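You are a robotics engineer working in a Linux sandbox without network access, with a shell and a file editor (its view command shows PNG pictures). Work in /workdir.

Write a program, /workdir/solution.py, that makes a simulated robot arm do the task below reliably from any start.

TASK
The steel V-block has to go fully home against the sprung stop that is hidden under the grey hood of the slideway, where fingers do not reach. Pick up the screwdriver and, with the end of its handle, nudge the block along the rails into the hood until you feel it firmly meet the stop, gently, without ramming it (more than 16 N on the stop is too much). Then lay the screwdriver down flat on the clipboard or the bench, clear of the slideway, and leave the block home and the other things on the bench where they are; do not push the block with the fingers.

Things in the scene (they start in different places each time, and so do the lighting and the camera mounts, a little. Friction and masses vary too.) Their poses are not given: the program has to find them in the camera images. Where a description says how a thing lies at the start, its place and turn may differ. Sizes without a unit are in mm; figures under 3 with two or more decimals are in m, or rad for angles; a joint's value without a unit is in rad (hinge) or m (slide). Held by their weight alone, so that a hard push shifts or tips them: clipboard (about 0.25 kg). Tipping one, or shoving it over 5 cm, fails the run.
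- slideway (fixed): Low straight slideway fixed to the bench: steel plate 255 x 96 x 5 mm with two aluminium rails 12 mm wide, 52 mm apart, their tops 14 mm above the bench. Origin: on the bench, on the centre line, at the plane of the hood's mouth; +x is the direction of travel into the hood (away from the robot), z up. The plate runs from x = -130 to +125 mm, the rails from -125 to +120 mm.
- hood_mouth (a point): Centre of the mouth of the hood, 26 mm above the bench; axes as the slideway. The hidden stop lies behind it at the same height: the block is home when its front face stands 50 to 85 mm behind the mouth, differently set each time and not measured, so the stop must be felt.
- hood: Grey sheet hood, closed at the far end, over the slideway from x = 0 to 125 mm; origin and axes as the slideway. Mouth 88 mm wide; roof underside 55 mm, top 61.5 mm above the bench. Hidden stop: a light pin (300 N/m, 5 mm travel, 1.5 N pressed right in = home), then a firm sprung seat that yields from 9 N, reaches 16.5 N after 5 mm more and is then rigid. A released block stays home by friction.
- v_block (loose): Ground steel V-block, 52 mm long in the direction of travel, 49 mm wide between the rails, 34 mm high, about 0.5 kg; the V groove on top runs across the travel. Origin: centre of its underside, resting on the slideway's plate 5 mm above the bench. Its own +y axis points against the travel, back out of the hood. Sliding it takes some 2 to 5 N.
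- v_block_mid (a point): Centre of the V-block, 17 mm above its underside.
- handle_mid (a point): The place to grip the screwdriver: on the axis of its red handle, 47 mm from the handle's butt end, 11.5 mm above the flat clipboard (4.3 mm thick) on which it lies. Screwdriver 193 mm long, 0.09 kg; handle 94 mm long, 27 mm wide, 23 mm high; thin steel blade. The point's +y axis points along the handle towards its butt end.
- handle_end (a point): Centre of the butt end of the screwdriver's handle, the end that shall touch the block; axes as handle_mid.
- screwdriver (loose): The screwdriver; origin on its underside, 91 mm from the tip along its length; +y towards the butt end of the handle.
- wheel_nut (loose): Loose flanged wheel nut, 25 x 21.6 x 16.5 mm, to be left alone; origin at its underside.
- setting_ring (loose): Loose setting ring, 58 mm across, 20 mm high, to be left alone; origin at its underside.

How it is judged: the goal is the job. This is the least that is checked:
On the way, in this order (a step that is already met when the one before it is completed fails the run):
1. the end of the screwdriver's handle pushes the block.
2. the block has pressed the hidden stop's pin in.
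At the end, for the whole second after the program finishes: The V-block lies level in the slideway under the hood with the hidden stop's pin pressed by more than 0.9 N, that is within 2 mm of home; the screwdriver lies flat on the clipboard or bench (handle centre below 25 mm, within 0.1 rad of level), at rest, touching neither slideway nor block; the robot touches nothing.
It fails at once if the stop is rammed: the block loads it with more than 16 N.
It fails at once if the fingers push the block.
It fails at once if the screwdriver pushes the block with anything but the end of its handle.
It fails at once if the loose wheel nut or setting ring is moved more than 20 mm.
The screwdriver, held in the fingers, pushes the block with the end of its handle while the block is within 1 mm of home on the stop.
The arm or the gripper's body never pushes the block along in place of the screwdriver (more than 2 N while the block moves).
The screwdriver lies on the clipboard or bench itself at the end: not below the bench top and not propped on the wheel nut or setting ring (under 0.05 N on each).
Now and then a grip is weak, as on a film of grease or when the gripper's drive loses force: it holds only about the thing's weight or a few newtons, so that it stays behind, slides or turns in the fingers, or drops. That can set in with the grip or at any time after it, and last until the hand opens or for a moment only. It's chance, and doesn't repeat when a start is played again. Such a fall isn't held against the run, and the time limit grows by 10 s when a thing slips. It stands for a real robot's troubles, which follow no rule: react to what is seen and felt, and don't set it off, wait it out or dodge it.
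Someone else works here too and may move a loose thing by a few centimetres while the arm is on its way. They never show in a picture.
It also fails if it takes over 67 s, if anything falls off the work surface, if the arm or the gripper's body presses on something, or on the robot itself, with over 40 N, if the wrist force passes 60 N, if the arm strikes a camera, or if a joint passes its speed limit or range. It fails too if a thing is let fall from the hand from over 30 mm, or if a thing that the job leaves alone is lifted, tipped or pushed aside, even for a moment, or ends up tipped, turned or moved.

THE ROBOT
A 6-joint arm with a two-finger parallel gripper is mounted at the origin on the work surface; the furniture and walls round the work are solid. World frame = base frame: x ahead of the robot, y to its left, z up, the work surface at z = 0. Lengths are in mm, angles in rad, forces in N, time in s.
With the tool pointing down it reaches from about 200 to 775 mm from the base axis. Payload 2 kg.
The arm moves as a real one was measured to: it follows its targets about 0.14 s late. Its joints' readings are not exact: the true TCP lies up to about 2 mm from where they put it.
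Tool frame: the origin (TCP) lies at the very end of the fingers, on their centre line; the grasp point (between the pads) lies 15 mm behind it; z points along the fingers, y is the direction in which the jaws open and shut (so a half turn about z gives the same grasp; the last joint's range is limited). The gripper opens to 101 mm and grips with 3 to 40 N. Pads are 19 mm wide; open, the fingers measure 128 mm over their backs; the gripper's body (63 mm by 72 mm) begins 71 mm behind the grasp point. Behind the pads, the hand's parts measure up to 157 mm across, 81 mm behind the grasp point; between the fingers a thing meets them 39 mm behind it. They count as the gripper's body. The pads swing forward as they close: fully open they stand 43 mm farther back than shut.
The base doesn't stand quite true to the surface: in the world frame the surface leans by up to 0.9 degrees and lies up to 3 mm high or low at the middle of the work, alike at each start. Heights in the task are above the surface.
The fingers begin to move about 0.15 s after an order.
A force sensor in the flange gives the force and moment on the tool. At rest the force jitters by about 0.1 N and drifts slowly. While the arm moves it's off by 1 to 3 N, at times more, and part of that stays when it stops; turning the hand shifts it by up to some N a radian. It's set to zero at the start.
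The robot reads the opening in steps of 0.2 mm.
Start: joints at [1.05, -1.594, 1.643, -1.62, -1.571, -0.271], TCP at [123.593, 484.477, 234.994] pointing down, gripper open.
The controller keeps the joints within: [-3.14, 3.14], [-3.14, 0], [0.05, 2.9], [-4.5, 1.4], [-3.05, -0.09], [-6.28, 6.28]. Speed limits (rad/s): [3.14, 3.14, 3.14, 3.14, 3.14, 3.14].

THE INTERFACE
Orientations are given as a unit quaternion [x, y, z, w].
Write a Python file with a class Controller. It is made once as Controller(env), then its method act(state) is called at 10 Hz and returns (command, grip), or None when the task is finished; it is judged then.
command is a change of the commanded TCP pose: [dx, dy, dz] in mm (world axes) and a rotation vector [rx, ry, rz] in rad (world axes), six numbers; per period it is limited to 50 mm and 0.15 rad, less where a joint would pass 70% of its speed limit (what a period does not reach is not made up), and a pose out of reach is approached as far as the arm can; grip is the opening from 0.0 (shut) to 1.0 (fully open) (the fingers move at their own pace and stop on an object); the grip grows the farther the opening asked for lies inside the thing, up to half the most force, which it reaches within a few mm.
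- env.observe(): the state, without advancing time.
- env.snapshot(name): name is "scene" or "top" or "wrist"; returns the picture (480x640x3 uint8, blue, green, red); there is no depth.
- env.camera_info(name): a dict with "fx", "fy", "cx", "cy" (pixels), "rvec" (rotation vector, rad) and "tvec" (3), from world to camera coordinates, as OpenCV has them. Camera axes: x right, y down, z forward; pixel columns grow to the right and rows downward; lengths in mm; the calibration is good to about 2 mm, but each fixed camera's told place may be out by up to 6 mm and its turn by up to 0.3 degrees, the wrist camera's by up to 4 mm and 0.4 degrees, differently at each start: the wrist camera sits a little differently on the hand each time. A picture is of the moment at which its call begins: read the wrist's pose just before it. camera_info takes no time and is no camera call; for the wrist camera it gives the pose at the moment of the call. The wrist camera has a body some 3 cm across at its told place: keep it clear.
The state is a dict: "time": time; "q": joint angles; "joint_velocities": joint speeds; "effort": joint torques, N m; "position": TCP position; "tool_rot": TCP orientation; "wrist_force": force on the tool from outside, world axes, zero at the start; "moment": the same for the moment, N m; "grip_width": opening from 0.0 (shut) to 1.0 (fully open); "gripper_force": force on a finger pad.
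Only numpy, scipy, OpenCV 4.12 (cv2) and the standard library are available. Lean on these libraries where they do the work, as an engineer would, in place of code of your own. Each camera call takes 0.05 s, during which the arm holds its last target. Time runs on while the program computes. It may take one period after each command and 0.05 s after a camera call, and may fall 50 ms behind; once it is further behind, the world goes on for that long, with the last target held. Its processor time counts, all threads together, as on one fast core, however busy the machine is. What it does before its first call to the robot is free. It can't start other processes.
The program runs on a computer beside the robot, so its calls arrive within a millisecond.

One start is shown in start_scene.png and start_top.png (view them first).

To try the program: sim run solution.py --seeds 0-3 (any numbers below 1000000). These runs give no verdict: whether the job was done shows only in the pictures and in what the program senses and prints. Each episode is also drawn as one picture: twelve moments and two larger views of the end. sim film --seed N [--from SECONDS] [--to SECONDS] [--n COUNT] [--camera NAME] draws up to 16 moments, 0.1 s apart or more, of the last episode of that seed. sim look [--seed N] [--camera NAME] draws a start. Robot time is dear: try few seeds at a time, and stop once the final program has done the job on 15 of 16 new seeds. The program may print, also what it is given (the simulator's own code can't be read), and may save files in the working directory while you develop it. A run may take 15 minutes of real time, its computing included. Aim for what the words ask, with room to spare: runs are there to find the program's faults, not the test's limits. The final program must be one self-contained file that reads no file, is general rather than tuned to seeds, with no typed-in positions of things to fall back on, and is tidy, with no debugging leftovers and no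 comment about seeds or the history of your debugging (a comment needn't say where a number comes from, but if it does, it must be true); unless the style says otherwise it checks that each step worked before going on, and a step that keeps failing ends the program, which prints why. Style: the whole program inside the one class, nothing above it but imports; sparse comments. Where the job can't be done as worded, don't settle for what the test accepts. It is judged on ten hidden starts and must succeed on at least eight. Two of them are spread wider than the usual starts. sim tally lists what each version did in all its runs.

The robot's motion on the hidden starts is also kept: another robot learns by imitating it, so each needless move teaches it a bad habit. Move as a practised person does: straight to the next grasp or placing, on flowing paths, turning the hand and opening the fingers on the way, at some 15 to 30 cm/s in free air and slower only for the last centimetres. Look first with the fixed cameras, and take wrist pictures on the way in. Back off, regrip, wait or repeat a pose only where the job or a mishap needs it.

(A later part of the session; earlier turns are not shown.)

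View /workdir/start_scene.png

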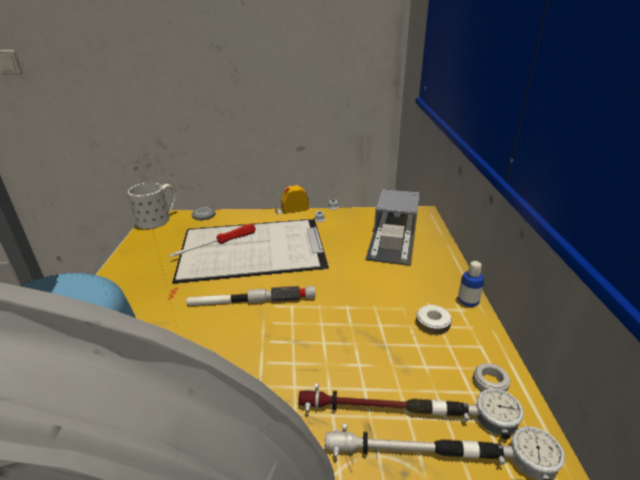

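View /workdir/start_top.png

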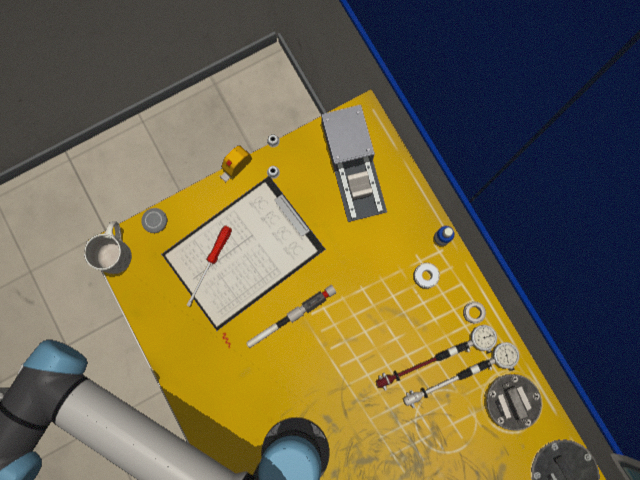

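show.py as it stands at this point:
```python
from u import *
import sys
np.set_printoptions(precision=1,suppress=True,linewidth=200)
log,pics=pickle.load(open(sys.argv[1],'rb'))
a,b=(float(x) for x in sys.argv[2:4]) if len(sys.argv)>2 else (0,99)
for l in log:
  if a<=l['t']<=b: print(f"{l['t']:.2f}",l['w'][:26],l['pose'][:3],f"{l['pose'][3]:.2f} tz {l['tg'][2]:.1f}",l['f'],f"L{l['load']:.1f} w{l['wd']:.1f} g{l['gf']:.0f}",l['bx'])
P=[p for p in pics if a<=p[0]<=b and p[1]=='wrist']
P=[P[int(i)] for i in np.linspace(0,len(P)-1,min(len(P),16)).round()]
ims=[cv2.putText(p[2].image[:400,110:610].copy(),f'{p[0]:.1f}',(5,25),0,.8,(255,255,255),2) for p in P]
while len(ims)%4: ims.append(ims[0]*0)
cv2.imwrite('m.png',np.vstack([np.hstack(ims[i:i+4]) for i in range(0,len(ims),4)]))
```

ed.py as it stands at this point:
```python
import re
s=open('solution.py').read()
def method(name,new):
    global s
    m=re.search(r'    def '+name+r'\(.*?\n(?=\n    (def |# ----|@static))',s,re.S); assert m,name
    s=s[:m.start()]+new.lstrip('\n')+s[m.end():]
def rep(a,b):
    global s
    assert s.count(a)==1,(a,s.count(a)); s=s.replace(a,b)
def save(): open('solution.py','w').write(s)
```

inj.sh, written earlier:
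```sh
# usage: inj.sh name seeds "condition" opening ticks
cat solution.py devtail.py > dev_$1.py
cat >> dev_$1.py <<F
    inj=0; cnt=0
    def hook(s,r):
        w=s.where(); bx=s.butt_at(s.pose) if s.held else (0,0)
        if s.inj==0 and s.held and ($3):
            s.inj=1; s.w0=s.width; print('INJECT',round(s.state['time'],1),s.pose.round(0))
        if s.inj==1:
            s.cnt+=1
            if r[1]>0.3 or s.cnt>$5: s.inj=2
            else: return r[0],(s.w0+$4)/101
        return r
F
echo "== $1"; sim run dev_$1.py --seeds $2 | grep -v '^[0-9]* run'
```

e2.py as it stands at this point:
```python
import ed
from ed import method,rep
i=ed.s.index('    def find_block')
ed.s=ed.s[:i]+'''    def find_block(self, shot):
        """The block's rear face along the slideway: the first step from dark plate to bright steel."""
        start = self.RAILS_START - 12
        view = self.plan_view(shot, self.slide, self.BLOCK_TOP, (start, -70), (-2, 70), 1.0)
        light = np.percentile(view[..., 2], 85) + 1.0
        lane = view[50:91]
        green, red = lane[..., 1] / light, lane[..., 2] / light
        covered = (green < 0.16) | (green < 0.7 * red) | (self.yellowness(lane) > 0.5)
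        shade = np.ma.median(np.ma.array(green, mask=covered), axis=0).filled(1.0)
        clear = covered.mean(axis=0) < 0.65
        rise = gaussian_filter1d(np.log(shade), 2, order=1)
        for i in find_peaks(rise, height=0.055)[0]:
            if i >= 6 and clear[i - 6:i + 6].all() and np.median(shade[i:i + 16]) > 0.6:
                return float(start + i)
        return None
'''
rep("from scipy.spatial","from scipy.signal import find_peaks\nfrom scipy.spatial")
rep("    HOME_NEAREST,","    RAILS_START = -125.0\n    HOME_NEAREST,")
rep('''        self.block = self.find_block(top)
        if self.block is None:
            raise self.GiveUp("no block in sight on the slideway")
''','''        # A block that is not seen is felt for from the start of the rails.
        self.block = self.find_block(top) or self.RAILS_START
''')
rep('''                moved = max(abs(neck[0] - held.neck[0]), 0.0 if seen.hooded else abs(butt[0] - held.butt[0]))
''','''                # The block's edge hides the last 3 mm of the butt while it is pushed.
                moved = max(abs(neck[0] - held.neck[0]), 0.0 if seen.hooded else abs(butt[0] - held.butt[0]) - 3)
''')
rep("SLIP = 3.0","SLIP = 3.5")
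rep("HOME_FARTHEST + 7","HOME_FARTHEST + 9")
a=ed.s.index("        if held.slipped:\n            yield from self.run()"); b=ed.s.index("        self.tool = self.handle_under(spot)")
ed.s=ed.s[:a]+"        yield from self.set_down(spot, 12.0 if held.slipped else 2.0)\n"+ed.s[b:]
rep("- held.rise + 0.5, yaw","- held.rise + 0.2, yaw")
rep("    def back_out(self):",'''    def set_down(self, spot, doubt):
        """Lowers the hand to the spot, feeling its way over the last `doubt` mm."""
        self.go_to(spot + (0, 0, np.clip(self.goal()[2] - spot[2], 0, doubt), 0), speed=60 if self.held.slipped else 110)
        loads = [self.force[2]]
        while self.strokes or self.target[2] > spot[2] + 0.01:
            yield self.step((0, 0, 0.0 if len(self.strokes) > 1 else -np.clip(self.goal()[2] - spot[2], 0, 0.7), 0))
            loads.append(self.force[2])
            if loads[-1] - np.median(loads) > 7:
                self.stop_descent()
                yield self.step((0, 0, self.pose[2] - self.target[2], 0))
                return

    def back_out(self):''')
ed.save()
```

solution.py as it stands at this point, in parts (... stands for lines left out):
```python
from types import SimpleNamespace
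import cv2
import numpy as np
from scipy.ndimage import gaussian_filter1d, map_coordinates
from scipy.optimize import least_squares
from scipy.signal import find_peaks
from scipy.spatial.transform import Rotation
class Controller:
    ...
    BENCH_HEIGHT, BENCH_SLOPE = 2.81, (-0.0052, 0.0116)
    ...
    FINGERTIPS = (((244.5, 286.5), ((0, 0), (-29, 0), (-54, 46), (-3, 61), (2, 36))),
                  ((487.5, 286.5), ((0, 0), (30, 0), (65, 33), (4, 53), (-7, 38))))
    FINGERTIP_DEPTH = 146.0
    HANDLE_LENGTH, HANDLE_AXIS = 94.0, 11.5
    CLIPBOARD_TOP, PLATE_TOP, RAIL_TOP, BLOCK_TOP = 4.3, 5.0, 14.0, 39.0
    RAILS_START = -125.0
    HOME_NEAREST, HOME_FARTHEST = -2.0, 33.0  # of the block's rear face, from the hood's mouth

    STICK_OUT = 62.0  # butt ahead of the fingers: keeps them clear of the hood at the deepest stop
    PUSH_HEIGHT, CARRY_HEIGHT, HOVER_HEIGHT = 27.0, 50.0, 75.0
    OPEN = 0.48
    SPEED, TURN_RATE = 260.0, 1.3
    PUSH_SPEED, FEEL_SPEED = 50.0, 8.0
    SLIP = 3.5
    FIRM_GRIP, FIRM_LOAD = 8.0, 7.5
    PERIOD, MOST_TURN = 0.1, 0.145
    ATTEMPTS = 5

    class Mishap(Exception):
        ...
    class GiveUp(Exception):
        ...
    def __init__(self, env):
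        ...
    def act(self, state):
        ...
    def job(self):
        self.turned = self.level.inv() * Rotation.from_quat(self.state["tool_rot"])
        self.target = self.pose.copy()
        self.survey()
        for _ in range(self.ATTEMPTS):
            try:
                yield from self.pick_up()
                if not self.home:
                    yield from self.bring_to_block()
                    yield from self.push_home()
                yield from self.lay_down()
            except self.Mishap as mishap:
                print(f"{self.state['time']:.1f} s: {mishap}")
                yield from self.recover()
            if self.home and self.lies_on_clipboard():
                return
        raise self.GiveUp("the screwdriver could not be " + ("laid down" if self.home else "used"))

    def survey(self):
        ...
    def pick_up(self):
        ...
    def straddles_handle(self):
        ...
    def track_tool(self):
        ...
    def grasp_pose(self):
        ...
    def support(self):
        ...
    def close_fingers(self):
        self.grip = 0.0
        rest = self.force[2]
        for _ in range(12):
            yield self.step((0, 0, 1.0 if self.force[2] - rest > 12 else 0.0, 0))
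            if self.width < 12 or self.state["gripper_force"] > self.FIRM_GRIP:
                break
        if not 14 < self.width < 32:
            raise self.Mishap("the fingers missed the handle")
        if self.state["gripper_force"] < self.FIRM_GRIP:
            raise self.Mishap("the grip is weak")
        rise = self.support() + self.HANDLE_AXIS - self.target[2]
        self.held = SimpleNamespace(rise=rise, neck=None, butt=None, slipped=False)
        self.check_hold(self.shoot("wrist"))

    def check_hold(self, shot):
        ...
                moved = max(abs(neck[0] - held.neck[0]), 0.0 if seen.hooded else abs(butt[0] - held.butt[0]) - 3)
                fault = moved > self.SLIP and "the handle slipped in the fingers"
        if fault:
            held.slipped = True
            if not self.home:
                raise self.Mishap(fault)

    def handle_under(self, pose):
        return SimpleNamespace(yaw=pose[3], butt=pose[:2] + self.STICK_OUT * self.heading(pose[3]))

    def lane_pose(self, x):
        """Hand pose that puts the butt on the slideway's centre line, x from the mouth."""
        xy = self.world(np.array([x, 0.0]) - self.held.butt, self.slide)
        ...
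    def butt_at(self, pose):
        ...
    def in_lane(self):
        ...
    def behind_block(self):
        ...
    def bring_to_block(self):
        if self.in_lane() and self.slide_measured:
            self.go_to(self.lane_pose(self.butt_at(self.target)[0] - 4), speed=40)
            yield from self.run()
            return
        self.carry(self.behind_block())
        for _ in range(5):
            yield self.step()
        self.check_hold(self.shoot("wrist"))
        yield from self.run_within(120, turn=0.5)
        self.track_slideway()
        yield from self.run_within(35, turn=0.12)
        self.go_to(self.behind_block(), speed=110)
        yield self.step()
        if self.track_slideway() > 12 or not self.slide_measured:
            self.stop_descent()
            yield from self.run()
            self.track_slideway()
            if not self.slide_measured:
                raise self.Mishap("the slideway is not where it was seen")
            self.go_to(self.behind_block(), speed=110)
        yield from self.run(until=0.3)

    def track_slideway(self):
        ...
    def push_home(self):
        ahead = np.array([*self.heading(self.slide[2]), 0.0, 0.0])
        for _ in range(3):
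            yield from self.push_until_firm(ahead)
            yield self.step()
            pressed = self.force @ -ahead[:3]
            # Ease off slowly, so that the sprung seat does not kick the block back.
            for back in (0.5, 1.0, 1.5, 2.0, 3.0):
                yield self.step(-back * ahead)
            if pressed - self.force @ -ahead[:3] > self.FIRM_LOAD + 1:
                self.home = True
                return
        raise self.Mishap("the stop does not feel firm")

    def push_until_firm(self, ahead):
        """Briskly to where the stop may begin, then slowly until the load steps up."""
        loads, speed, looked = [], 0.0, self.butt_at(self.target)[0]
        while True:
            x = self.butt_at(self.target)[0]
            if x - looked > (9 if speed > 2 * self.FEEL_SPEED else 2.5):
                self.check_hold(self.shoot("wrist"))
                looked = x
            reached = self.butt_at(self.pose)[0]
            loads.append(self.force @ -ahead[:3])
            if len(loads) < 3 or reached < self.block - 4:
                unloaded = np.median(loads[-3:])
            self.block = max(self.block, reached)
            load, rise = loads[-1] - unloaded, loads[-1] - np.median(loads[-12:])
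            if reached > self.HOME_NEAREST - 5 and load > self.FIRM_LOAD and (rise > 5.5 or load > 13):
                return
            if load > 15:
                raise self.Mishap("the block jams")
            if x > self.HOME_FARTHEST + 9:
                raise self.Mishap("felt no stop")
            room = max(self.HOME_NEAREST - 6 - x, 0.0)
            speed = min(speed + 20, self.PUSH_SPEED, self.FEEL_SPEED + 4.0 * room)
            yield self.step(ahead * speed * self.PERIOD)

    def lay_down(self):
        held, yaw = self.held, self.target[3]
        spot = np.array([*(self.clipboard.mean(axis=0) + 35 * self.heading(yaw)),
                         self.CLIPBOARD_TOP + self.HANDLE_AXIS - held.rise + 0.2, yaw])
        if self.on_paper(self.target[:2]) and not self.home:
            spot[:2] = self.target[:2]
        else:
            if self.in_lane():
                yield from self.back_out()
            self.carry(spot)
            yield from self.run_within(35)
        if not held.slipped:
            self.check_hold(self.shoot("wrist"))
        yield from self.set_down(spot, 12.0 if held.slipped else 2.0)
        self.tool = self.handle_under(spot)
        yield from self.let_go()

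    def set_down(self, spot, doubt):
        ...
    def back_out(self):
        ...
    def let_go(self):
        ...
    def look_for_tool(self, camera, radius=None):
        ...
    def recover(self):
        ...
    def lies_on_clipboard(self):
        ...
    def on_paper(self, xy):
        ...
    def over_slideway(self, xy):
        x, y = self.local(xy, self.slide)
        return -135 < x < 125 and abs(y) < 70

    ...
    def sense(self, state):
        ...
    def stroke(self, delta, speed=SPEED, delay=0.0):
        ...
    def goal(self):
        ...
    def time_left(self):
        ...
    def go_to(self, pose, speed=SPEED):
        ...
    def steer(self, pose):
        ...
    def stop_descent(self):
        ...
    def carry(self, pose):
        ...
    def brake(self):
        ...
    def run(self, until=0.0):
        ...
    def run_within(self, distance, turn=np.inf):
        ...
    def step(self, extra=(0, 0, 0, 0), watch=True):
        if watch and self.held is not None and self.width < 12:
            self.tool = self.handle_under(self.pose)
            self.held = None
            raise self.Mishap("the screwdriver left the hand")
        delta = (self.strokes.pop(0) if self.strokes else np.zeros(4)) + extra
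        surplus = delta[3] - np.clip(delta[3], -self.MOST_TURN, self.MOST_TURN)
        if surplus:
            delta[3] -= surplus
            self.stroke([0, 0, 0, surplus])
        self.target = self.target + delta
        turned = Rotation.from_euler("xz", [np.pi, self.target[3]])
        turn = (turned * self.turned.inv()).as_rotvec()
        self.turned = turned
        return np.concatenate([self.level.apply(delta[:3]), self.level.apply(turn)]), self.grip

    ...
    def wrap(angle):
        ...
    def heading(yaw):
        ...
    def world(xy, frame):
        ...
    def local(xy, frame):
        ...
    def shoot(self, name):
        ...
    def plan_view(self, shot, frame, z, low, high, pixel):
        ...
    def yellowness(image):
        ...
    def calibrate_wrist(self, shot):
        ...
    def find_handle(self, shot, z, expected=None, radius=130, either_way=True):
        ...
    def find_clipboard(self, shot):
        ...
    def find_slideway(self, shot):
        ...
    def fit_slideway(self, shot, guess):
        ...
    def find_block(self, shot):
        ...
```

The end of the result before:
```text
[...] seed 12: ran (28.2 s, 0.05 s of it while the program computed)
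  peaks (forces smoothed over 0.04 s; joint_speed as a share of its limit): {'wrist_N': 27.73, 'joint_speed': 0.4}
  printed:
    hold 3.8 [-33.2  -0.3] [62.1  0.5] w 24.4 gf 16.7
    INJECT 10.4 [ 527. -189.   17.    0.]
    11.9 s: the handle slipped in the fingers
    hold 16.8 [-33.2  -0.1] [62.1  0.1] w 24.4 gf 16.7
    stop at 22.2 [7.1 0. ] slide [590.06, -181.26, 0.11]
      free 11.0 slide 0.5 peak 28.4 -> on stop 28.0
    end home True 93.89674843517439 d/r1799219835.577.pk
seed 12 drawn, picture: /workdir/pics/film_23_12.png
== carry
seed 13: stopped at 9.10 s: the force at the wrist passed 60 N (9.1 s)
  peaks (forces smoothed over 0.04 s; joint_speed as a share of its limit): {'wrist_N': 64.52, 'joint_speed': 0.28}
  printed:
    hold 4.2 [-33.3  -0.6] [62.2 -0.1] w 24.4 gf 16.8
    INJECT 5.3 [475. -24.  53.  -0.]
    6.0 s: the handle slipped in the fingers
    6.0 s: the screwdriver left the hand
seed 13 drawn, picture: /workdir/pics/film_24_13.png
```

```bash
cd /workdir; python3 show.py d/r1799219835.577.pk 10 24 > o.txt; sed -n '1,24p;78,200p' o.txt | cut -c1-130; sim film --seed 13 --from 5.2 --to 9.1 --n 12 --camera wrist
```

View /workdir/m.png

View /workdir/pics/film_24_13.png

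```text
10.05 push_home/push_home/push_u [ 525.2 -189.    16.7] 0.11 tz 17.0 [-5.5  0.9 -0.5] L5.4 w24.4 g18 [-3.9  0. ]
10.20 push_home/push_home/push_u [ 525.8 -189.    16.7] 0.11 tz 17.0 [-5.6  0.7 -0.4] L5.5 w24.4 g18 [-3.4  0. ]
10.30 push_home/push_home/push_u [ 526.4 -188.9   16.7] 0.11 tz 17.0 [-5.4  0.9 -0.5] L5.3 w24.4 g18 [-2.7  0. ]
10.40 push_home/push_home/push_u [ 527.1 -188.8   16.7] 0.11 tz 17.0 [-6.   0.4  0.5] L5.9 w24.4 g18 [-2. -0.]
10.50 push_home/push_home/push_u [ 528.3 -188.7   16.7] 0.11 tz 17.0 [-6.4  0.5  0.4] L6.3 w24.4 g18 [-0.9  0. ]
10.65 push_home/push_home/push_u [ 529.6 -188.6   17. ] 0.11 tz 17.0 [-0.6  1.5 -0. ] L0.5 w28.4 g0 [ 0.5 -0. ]
10.75 push_home/push_home/push_u [ 530.3 -188.5   17. ] 0.11 tz 17.0 [-0.8  0.7  0.3] L0.7 w28.4 g0 [ 1.2 -0. ]
10.85 push_home/push_home/push_u [ 531.  -188.4   17. ] 0.11 tz 17.0 [-0.8  0.3  0.2] L0.8 w28.4 g0 [ 1.9 -0. ]
10.95 push_home/push_home/push_u [ 532.2 -188.3   17. ] 0.11 tz 17.0 [-0.7  0.8  0.2] L0.6 w28.4 g0 [ 3.1 -0. ]
11.10 push_home/push_home/push_u [ 532.8 -188.2   17. ] 0.11 tz 17.0 [-1.1  1.1 -0.1] L1.0 w28.4 g0 [ 3.7 -0. ]
11.20 push_home/push_home/push_u [ 533.4 -188.1   17. ] 0.11 tz 17.0 [-0.6  0.3 -0.5] L0.6 w28.4 g0 [ 4.4 -0. ]
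11.30 push_home/push_home/push_u [ 534.2 -188.    17. ] 0.11 tz 17.0 [-1.2  0.9 -0.2] L1.1 w28.4 g0 [ 5.1 -0. ]
11.40 push_home/push_home/push_u [ 535.4 -187.9   17. ] 0.11 tz 17.0 [-0.7  0.9  0.3] L0.6 w28.4 g0 [ 6.3 -0. ]
11.55 push_home/push_home/push_u [ 535.9 -187.8   17. ] 0.11 tz 17.0 [-0.4  1.4  0.6] L0.3 w28.4 g0 [6.9 0. ]
11.65 push_home/push_home/push_u [ 536.6 -187.8   17. ] 0.11 tz 17.0 [-0.7  1.6  0.2] L0.5 w28.4 g0 [7.6 0. ]
11.75 push_home/push_home/push_u [ 537.4 -187.7   17. ] 0.11 tz 17.0 [-1.1  1.7  0.6] L0.9 w28.4 g0 [ 8.3 -0. ]
11.85 recover/lay_down/back_out [ 538.5 -187.6   17. ] 0.11 tz 17.0 [-0.4  1.6  0.2] L0.2 w28.4 g0 [ 9.5 -0. ]
12.00 recover/lay_down/back_out [ 539.  -187.5   17. ] 0.11 tz 17.0 [-0.3  1.4  0.3] L0.2 w28.4 g0 [9.9 0. ]
12.10 recover/lay_down/back_out [ 538.3 -187.6   17. ] 0.11 tz 17.0 [-0.2  1.   0.1] L0.0 w28.4 g0 [ 9.2 -0. ]
12.20 recover/lay_down/back_out [ 534.9 -188.    17. ] 0.11 tz 17.0 [ 0.4  1.2 -0.3] L-0.5 w28.4 g0 [ 5.8 -0. ]
12.30 recover/lay_down/run_withi [ 528.1 -188.8   17. ] 0.11 tz 17.5 [ 1.   1.9 -0.1] L-1.3 w28.4 g0 [-1. -0.]
12.40 recover/lay_down/run_withi [ 519.7 -189.7   17.1] 0.11 tz 21.4 [0.8 3.  1. ] L-1.1 w23.4 g1 [-9.5  0. ]
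12.50 recover/lay_down/run_withi [ 511.5 -190.5   17.8] 0.11 tz 29.1 [ 0.3  1.8 -0.9] L-0.5 w20.2 g15 [-17.7   0.1]
12.60 recover/lay_down/run_withi [ 506.  -190.1   20.9] 0.11 tz 37.9 [-0.8  1.5 -1. ] L0.6 w20.2 g15 [-23.1   1.1]
18.20 bring_to_block/run_within [503.8 -53.8  50.2] 0.12 tz 50.2 [-0.  -0.   0.4] L0.0 w24.4 g18 [ -9.8 136.9]
18.35 bring_to_block/run_within [504.7 -72.6  50.2] 0.12 tz 50.2 [-0.3  2.1 -0.8] L0.1 w24.4 g18 [-11.  118.1]
18.45 bring_to_block/run_within [505.9 -93.7  50.2] 0.12 tz 50.2 [-0.   2.  -1.2] L-0.2 w24.4 g18 [-12.1  96.9]
18.55 bring_to_block/run_within [ 507.  -117.9   50.2] 0.11 tz 50.2 [-0.6  2.  -0. ] L0.3 w24.4 g18 [-13.6  72.5]
18.65 bring_to_block [ 508.2 -142.1   50.2] 0.11 tz 49.8 [-0.5 -0.  -1.4] L0.5 w24.4 g18 [-15.   48.2]
18.75 bring_to_block/run [ 509.6 -171.3   50. ] 0.11 tz 46.0 [ 0.5  1.4 -0.3] L-0.6 w24.4 g18 [-16.8  18.8]
18.90 bring_to_block/run [ 510.  -181.4   49.4] 0.11 tz 38.3 [-0.8  1.1 -0.3] L0.7 w24.4 g18 [-17.5   8.7]
19.00 bring_to_block/run [ 510.3 -187.    46.3] 0.11 tz 29.0 [-0.   1.3  0.1] L-0.1 w24.4 g18 [-17.8   3.1]
19.10 push_home/push_home/push_u [ 510.4 -189.3   40.1] 0.11 tz 21.3 [-1.   1.4  0.7] L0.8 w24.4 g18 [-17.9   0.8]
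19.20 push_home/push_home/push_u [ 510.7 -189.8   31.9] 0.11 tz 17.5 [-1.   2.1 -0.2] L0.7 w24.4 g18 [-17.7   0.2]
19.30 push_home/push_home/push_u [ 512.1 -189.8   24.4] 0.11 tz 17.0 [-0.6  1.2 -0.1] L0.4 w24.4 g18 [-16.3   0.1]
19.40 push_home/push_home/push_u [ 515.  -189.5   19.5] 0.11 tz 17.0 [ 0.   1.2 -0.4] L-0.1 w24.4 g18 [-13.4   0.1]
19.50 push_home/push_home/push_u [ 518.6 -189.1   17.3] 0.11 tz 17.0 [-1.1  1.  -0.7] L1.0 w24.4 g18 [-9.8  0.1]
19.65 push_home/push_home/push_u [ 519.8 -189.    17. ] 0.11 tz 17.0 [-0.5  1.  -0.5] L0.4 w24.4 g18 [-8.5  0.1]
19.75 push_home/push_home/push_u [ 520.7 -188.9   16.9] 0.11 tz 17.0 [-0.2  1.1 -0.7] L0.1 w24.4 g18 [-7.7  0.1]
19.85 push_home/push_home/push_u [ 521.5 -188.8   16.9] 0.11 tz 17.0 [-0.4  1.3 -0.8] L0.3 w24.4 g18 [-6.8  0.1]
19.95 push_home/push_home/push_u [ 522.7 -188.7   16.9] 0.11 tz 17.0 [-0.9  1.5 -0.9] L0.7 w24.4 g18 [-5.6  0.1]
20.10 push_home/push_home/push_u [ 523.3 -188.6   16.9] 0.11 tz 17.0 [-0.7  1.8 -0.5] L0.5 w24.4 g18 [-5.  0.]
20.20 push_home/push_home/push_u [ 524.  -188.6   16.9] 0.11 tz 17.0 [-0.3  1.6 -0.4] L0.1 w24.4 g18 [-4.4  0. ]
20.30 push_home/push_home/push_u [ 524.7 -188.5   16.9] 0.11 tz 17.0 [-0.6  1.4 -0.2] L0.4 w24.4 g18 [-3.6  0. ]
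20.40 push_home/push_home/push_u [ 525.9 -188.4   16.9] 0.11 tz 17.0 [-0.6  1.3 -0.3] L0.5 w24.4 g18 [-2.4  0. ]
20.55 push_home/push_home/push_u [ 526.5 -188.3   16.9] 0.11 tz 17.0 [-0.4  1.8 -1.1] L0.2 w24.4 g18 [-1.8  0. ]
20.65 push_home/push_home/push_u [ 527.1 -188.2   16.9] 0.11 tz 17.0 [-0.6  1.8 -0.9] L0.4 w24.4 g18 [-1.2  0. ]
20.75 push_home/push_home/push_u [ 527.9 -188.1   16.9] 0.11 tz 17.0 [-0.8  1.5 -0.8] L0.6 w24.4 g18 [-0.4  0. ]
20.85 push_home/push_home/push_u [ 528.4 -188.1   16.6] 0.11 tz 17.0 [-6.2  0.7 -0.4] L6.1 w24.4 g18 [0.1 0. ]
21.00 push_home/push_home/push_u [ 528.9 -188.    16.6] 0.11 tz 17.0 [-7.8  0.9  0.1] L7.7 w24.4 g18 [0.6 0. ]
21.10 push_home/push_home/push_u [ 529.1 -188.    16.4] 0.11 tz 17.0 [-12.3   0.3   0.5] L12.1 w24.4 g18 [0.8 0. ]
21.20 push_home/push_home/push_u [ 529.3 -188.    16.2] 0.11 tz 17.0 [-16.1  -0.3   0.8] L16.0 w24.4 g18 [1. 0.]
21.30 push_home/push_home/push_u [ 530.2 -187.8   16.1] 0.11 tz 17.0 [-17.1   0.1   1.8] L17.0 w24.4 g18 [2. 0.]
21.45 push_home/push_home/push_u [ 530.7 -187.8   16.1] 0.11 tz 17.0 [-18.2   0.    1.6] L18.1 w24.4 g18 [2.4 0. ]
21.55 push_home/push_home/push_u [ 531.3 -187.7   16. ] 0.11 tz 17.0 [-19.1  -0.5   1.2] L19.0 w24.4 g18 [3. 0.]
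21.65 push_home/push_home/push_u [ 531.9 -187.6   16. ] 0.11 tz 17.0 [-20.3  -0.8   1.6] L20.3 w24.4 g18 [3.6 0. ]
21.75 push_home/push_home/push_u [ 532.9 -187.5   15.9] 0.11 tz 17.0 [-22.2  -0.8   1.5] L22.1 w24.4 g18 [4.6 0. ]
21.90 push_home/push_home/push_u [ 533.3 -187.5   15.8] 0.11 tz 17.0 [-22.7  -0.7   1.6] L22.7 w24.4 g18 [5.1 0. ]
22.00 push_home/push_home/push_u [ 533.9 -187.4   15.8] 0.11 tz 17.0 [-23.8  -0.6   2.1] L23.7 w24.4 g18 [5.6 0. ]
22.10 push_home/push_home/push_u [ 534.5 -187.4   15.7] 0.11 tz 17.0 [-24.2  -0.7   1.4] L24.1 w24.4 g18 [ 6.3 -0. ]
22.20 push_home/push_home [ 535.3 -187.3   15.6] 0.11 tz 17.0 [-27.3  -1.2   1.5] L27.3 w24.4 g18 [7.1 0. ]
22.35 push_home/push_home [ 535.7 -187.3   15.5] 0.11 tz 17.0 [-28.5  -1.3   1.6] L28.4 w24.4 g19 [7.4 0. ]
22.45 push_home/push_home [ 535.7 -187.2   15.4] 0.11 tz 17.0 [-28.3  -1.5   1.3] L28.3 w24.4 g19 [7.4 0. ]
22.55 push_home/push_home [ 535.5 -187.3   15.5] 0.11 tz 17.0 [-25.3  -1.7   0.7] L25.3 w24.4 g18 [ 7.3 -0. ]
22.65 push_home/push_home [ 535.3 -187.3   15.7] 0.11 tz 17.0 [-19.1  -0.8  -0.1] L19.0 w24.4 g18 [ 7. -0.]
22.75 push_home/push_home [ 535.  -187.4   16.2] 0.11 tz 17.0 [-11.1  -0.2  -0.6] L11.0 w24.4 g18 [ 6.7 -0. ]
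22.85 lay_down/back_out [ 533.6 -187.5   16.4] 0.11 tz 17.0 [-8.5  0.4 -0.5] L8.4 w24.4 g18 [5.3 0. ]
22.95 lay_down/back_out [ 531.6 -187.8   16.5] 0.11 tz 17.0 [-6.6  0.4 -1. ] L6.5 w24.4 g18 [ 3.4 -0. ]
23.05 lay_down/back_out [ 530.2 -187.9   16.6] 0.11 tz 17.0 [-4.8  0.5 -0.8] L4.7 w24.4 g18 [1.9 0. ]
23.15 lay_down/run_within [ 527.8 -188.2   16.9] 0.11 tz 17.5 [ 0.3  1.4 -0.4] L-0.5 w24.4 g18 [-0.5  0. ]
23.25 lay_down/run_within [ 522.3 -188.8   17. ] 0.11 tz 21.4 [ 0.6  2.1 -0.4] L-0.8 w24.4 g18 [-6.  0.]
23.35 lay_down/run_within [ 515.5 -189.4   17.7] 0.11 tz 29.1 [ 0.2  1.4 -0.2] L-0.4 w24.4 g18 [-12.9   0.1]
23.45 lay_down/run_within [ 509.  -189.1   20.8] 0.11 tz 37.9 [-0.2  1.4 -1.2] L0.1 w24.4 g18 [-19.3   1.1]
23.55 lay_down/run_within [ 504.5 -185.1   27.1] 0.11 tz 45.6 [-0.1  0.8 -2.1] L0.0 w24.4 g18 [-23.3   5.6]
23.65 lay_down/run_within [ 502.4 -174.7   35. ] 0.11 tz 49.5 [ 0.1 -0.5 -2.3] L-0.1 w24.4 g18 [-24.3  16.1]
23.75 lay_down/run_within [ 501.2 -157.4   42.4] 0.11 tz 50.0 [-0.3 -0.5 -0.3] L0.4 w24.4 g18 [-23.6  33.5]
23.85 lay_down/run_within [ 500.1 -134.9   47.3] 0.11 tz 50.0 [ 0.4  0.5 -0.7] L-0.5 w24.4 g18 [-22.2  56. ]
23.95 lay_down/run_within [ 498.9 -110.2   49.3] 0.11 tz 50.0 [-0.1  0.7 -0.5] L0.0 w24.4 g18 [-20.8  80.7]
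picture: /workdir/pics/part_2_13.png
```

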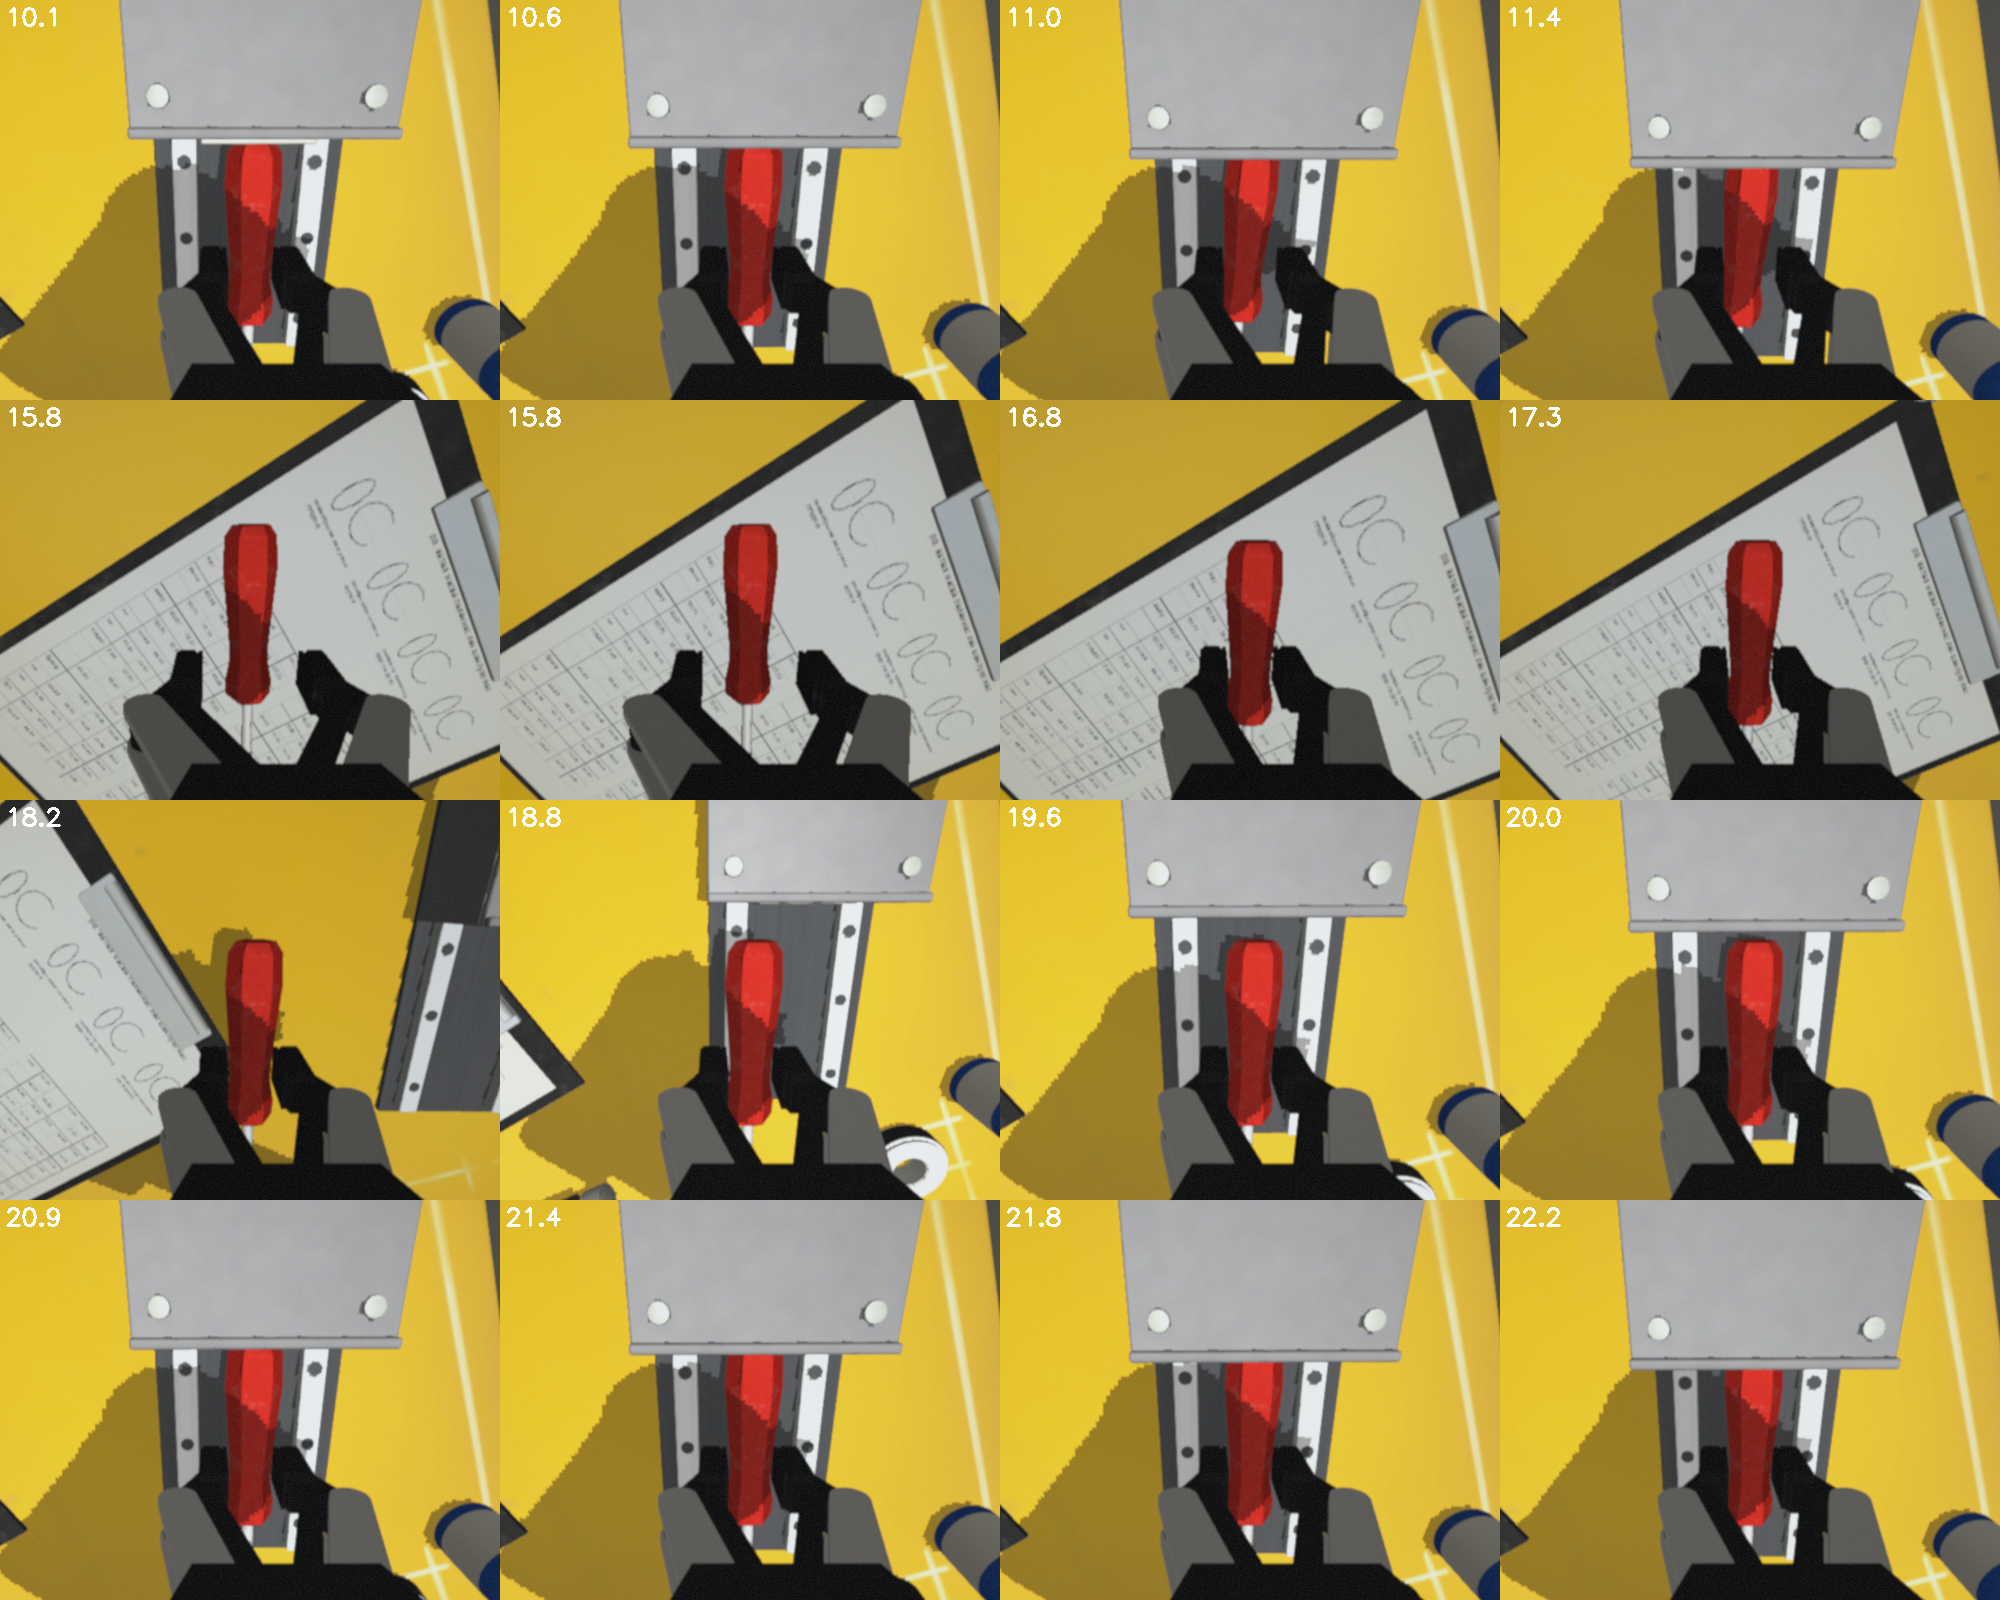

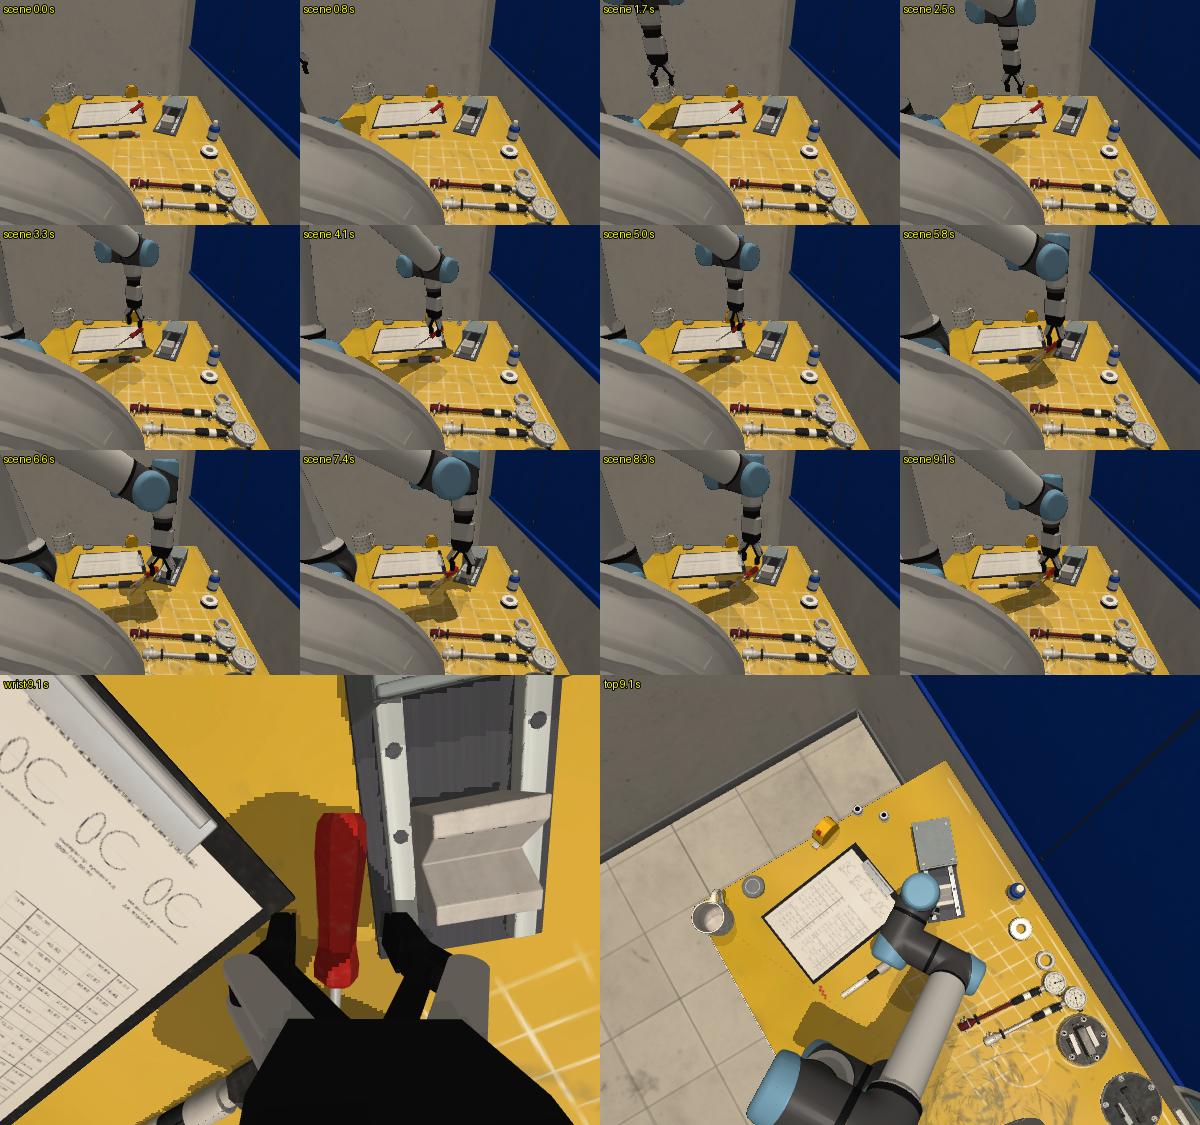

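```bash
cd /workdir; cat > e3.py <<'E'
import ed
from ed import method,rep
method('push_until_firm','''
    def push_until_firm(self, ahead):
        """Briskly to where the stop may begin, then slowly until the load steps up."""
        loads, speed, looked = [], 0.0, self.butt_at(self.target)[0]
        while True:
            x = self.butt_at(self.target)[0]
            if x - looked > (9 if speed > 2 * self.FEEL_SPEED else 2.5):
                self.check_hold(self.shoot("wrist"))
                self.block = max(self.block, self.butt_at(self.pose)[0])
                looked = x
            loads.append(self.force @ -ahead[:3])
            load, rise = loads[-1] - np.median(loads[:4]), loads[-1] - np.median(loads[-12:])
            if load > self.FIRM_LOAD and (rise > 5.5 or load > 13) and x > self.HOME_NEAREST - 5:
                return
            if load > 13:
                raise self.Mishap("the block jams")
            if x > self.HOME_FARTHEST + 9:
                raise self.Mishap("felt no stop")
            room = max(self.HOME_NEAREST - 6 - x, 0.0)
            speed = min(speed + 20, self.PUSH_SPEED, self.FEEL_SPEED + 4.0 * room)
            yield self.step(ahead * speed * self.PERIOD)
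''')
method('pick_up','''
    def pick_up(self, again):
        self.grip = self.OPEN
        # A fallen screwdriver may lie close to things that the fingers would come down on.
        doubt = 18.0 if again and not self.on_paper(self.tool.neck) else 0.0
        if not self.straddles_handle():
            hover = self.grasp_pose()
            hover[2] = self.HOVER_HEIGHT
            self.go_to(hover)
            yield from self.run_within(50, turn=0.3)
            self.track_tool()
        for _ in range(3):
            yield from self.run_within(*((5, 0.05) if doubt else (30, 0.2)))
            lowest = self.grasp_pose()
            lowest[2] = min(lowest[2] + doubt, max(self.goal()[2], lowest[2]))
            self.go_to(lowest, speed=110)
            while self.strokes and self.target[2] > 48:
                yield self.step()
            if self.track_tool() < 9:
                break
            self.stop_descent()
            yield from self.run_within(5, turn=0.05)
        else:
            raise self.Mishap("cannot line up with the handle")
        if doubt and (yield from self.feel_down(self.grasp_pose()[2])):
            self.stroke([0, 0, self.CLOSING_SWING, 0])
        yield from self.run(until=0.1)
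        yield from self.close_fingers()
''')
method('set_down','''
    def feel_down(self, z):
        """Ends the descent under way, then creeps on to height z; True if something is met first."""
        loads = [self.force[2]]
        while self.strokes or self.target[2] > z + 0.01:
            creep = np.clip(self.goal()[2] - z, 0, 0.65) if len(self.strokes) < 2 else 0.0
            yield self.step((0, 0, -creep, 0))
            loads.append(self.force[2])
            if loads[-1] - np.median(loads) > 6:
                self.stop_descent()
                yield self.step((0, 0, self.pose[2] - self.target[2], 0))
                return True
        return False
''')
rep("        yield from self.set_down(spot, 12.0 if held.slipped else 2.0)\n",'''        if held.slipped:
            spot[2] = self.CLIPBOARD_TOP + 1.5
            self.go_to([*spot[:2], min(spot[2] + 13, self.goal()[2]), yaw], speed=60)
        else:
            self.go_to(spot + (0, 0, 2, 0), speed=110)
        yield from self.feel_down(spot[2])
''')
rep("        for _ in range(self.ATTEMPTS):","        for attempt in range(self.ATTEMPTS):")
rep("self.pick_up()","self.pick_up(again=attempt > 0)")
rep("    OPEN = 0.48\n","    OPEN, CLOSING_SWING = 0.48, 5.5  # the fingertips swing forward as they close on the handle\n")
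rep('''        yield from self.run_within(35, turn=0.12)
''','''        yield from self.run_within(35, turn=0.12)
        while self.strokes and self.butt_at(self.target)[0] > min(self.block, 0) - 8:
            yield self.step()
''')
rep('''        if watch and self.held is not None and self.width < 12:
            self.tool = self.handle_under(self.pose)
            self.held = None
            raise self.Mishap("the screwdriver left the hand")
''','''        if watch and self.held is not None:
            self.watch_grip()
''')
rep('''    def handle_under(self''','''    def watch_grip(self):
        held = self.held
        if self.width < 12:
            self.tool, self.held = self.handle_under(self.pose), None
            raise self.Mishap("the screwdriver left the hand")
        held.weak = held.weak + 1 if self.state["gripper_force"] < self.FIRM_GRIP else 0
        if held.weak >= 3 and not held.slipped:
            held.slipped = True
            if not self.home:
                raise self.Mishap("the grip has gone weak")

    def handle_under(self''')
rep("slipped=False)","slipped=False, weak=0)")
rep('''        return -135 < x < 125 and abs(y) < 70''','''        return -130 < x < 125 and abs(y) < 50''')
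ed.save()
E
python3 e3.py; rm d/r*
bash inj.sh lane 12 "'push' in w and bx[0]>-2" 4 13;  bash inj.sh carry 13 "'bring' in w and s.pose[1]<-20" 3 3
```

```text
== lane
seed 12: ran (26.12 s, 0.12 s of it while the program computed)
  peaks (forces smoothed over 0.04 s; joint_speed as a share of its limit): {'wrist_N': 12.11, 'joint_speed': 0.4}
  printed:
    hold 3.8 [-33.2  -0.3] [62.1  0.5] w 24.4 gf 16.7
    INJECT 10.5 [ 527. -189.   17.    0.]
    10.9 s: the grip has gone weak
    12.1 s: the screwdriver left the hand
    hold 18.7 [-32.6  -0.2] [61.4  0.2] w 24.2 gf 16.9
    stop at 20.5 [-1.8  0.1] slide [590.75, -181.1, 0.11]
      free -0.3 slide -0.3 peak 12.3 -> on stop 12.6
    end home True 93.75415108370893 d/r1799219997.555.pk
seed 12 drawn, picture: /workdir/pics/film_25_12.png
== carry
seed 13: ran (33.5 s)
  peaks (forces smoothed over 0.04 s; joint_speed as a share of its limit): {'wrist_N': 15.75, 'joint_speed': 0.3}
  printed:
    hold 4.2 [-33.3  -0.6] [62.2 -0.1] w 24.4 gf 16.8
    INJECT 5.3 [475. -24.  53.  -0.]
    5.8 s: the grip has gone weak
    6.0 s: the screwdriver left the hand
    12.1 s: the handle sits badly in the fingers
    hold 17.4 [-33.1  -0.4] [62.  -0.1] w 24.4 gf 16.9
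    stop at 27.5 [23.8  0. ] slide [552.52, -139.45, 0.14]
      free -0.9 slide 1.3 peak 12.5 -> on stop 11.2
    end home True 93.07201122550552 d/r1799220053.764.pk
seed 13 drawn, picture: /workdir/pics/film_26_13.png
```

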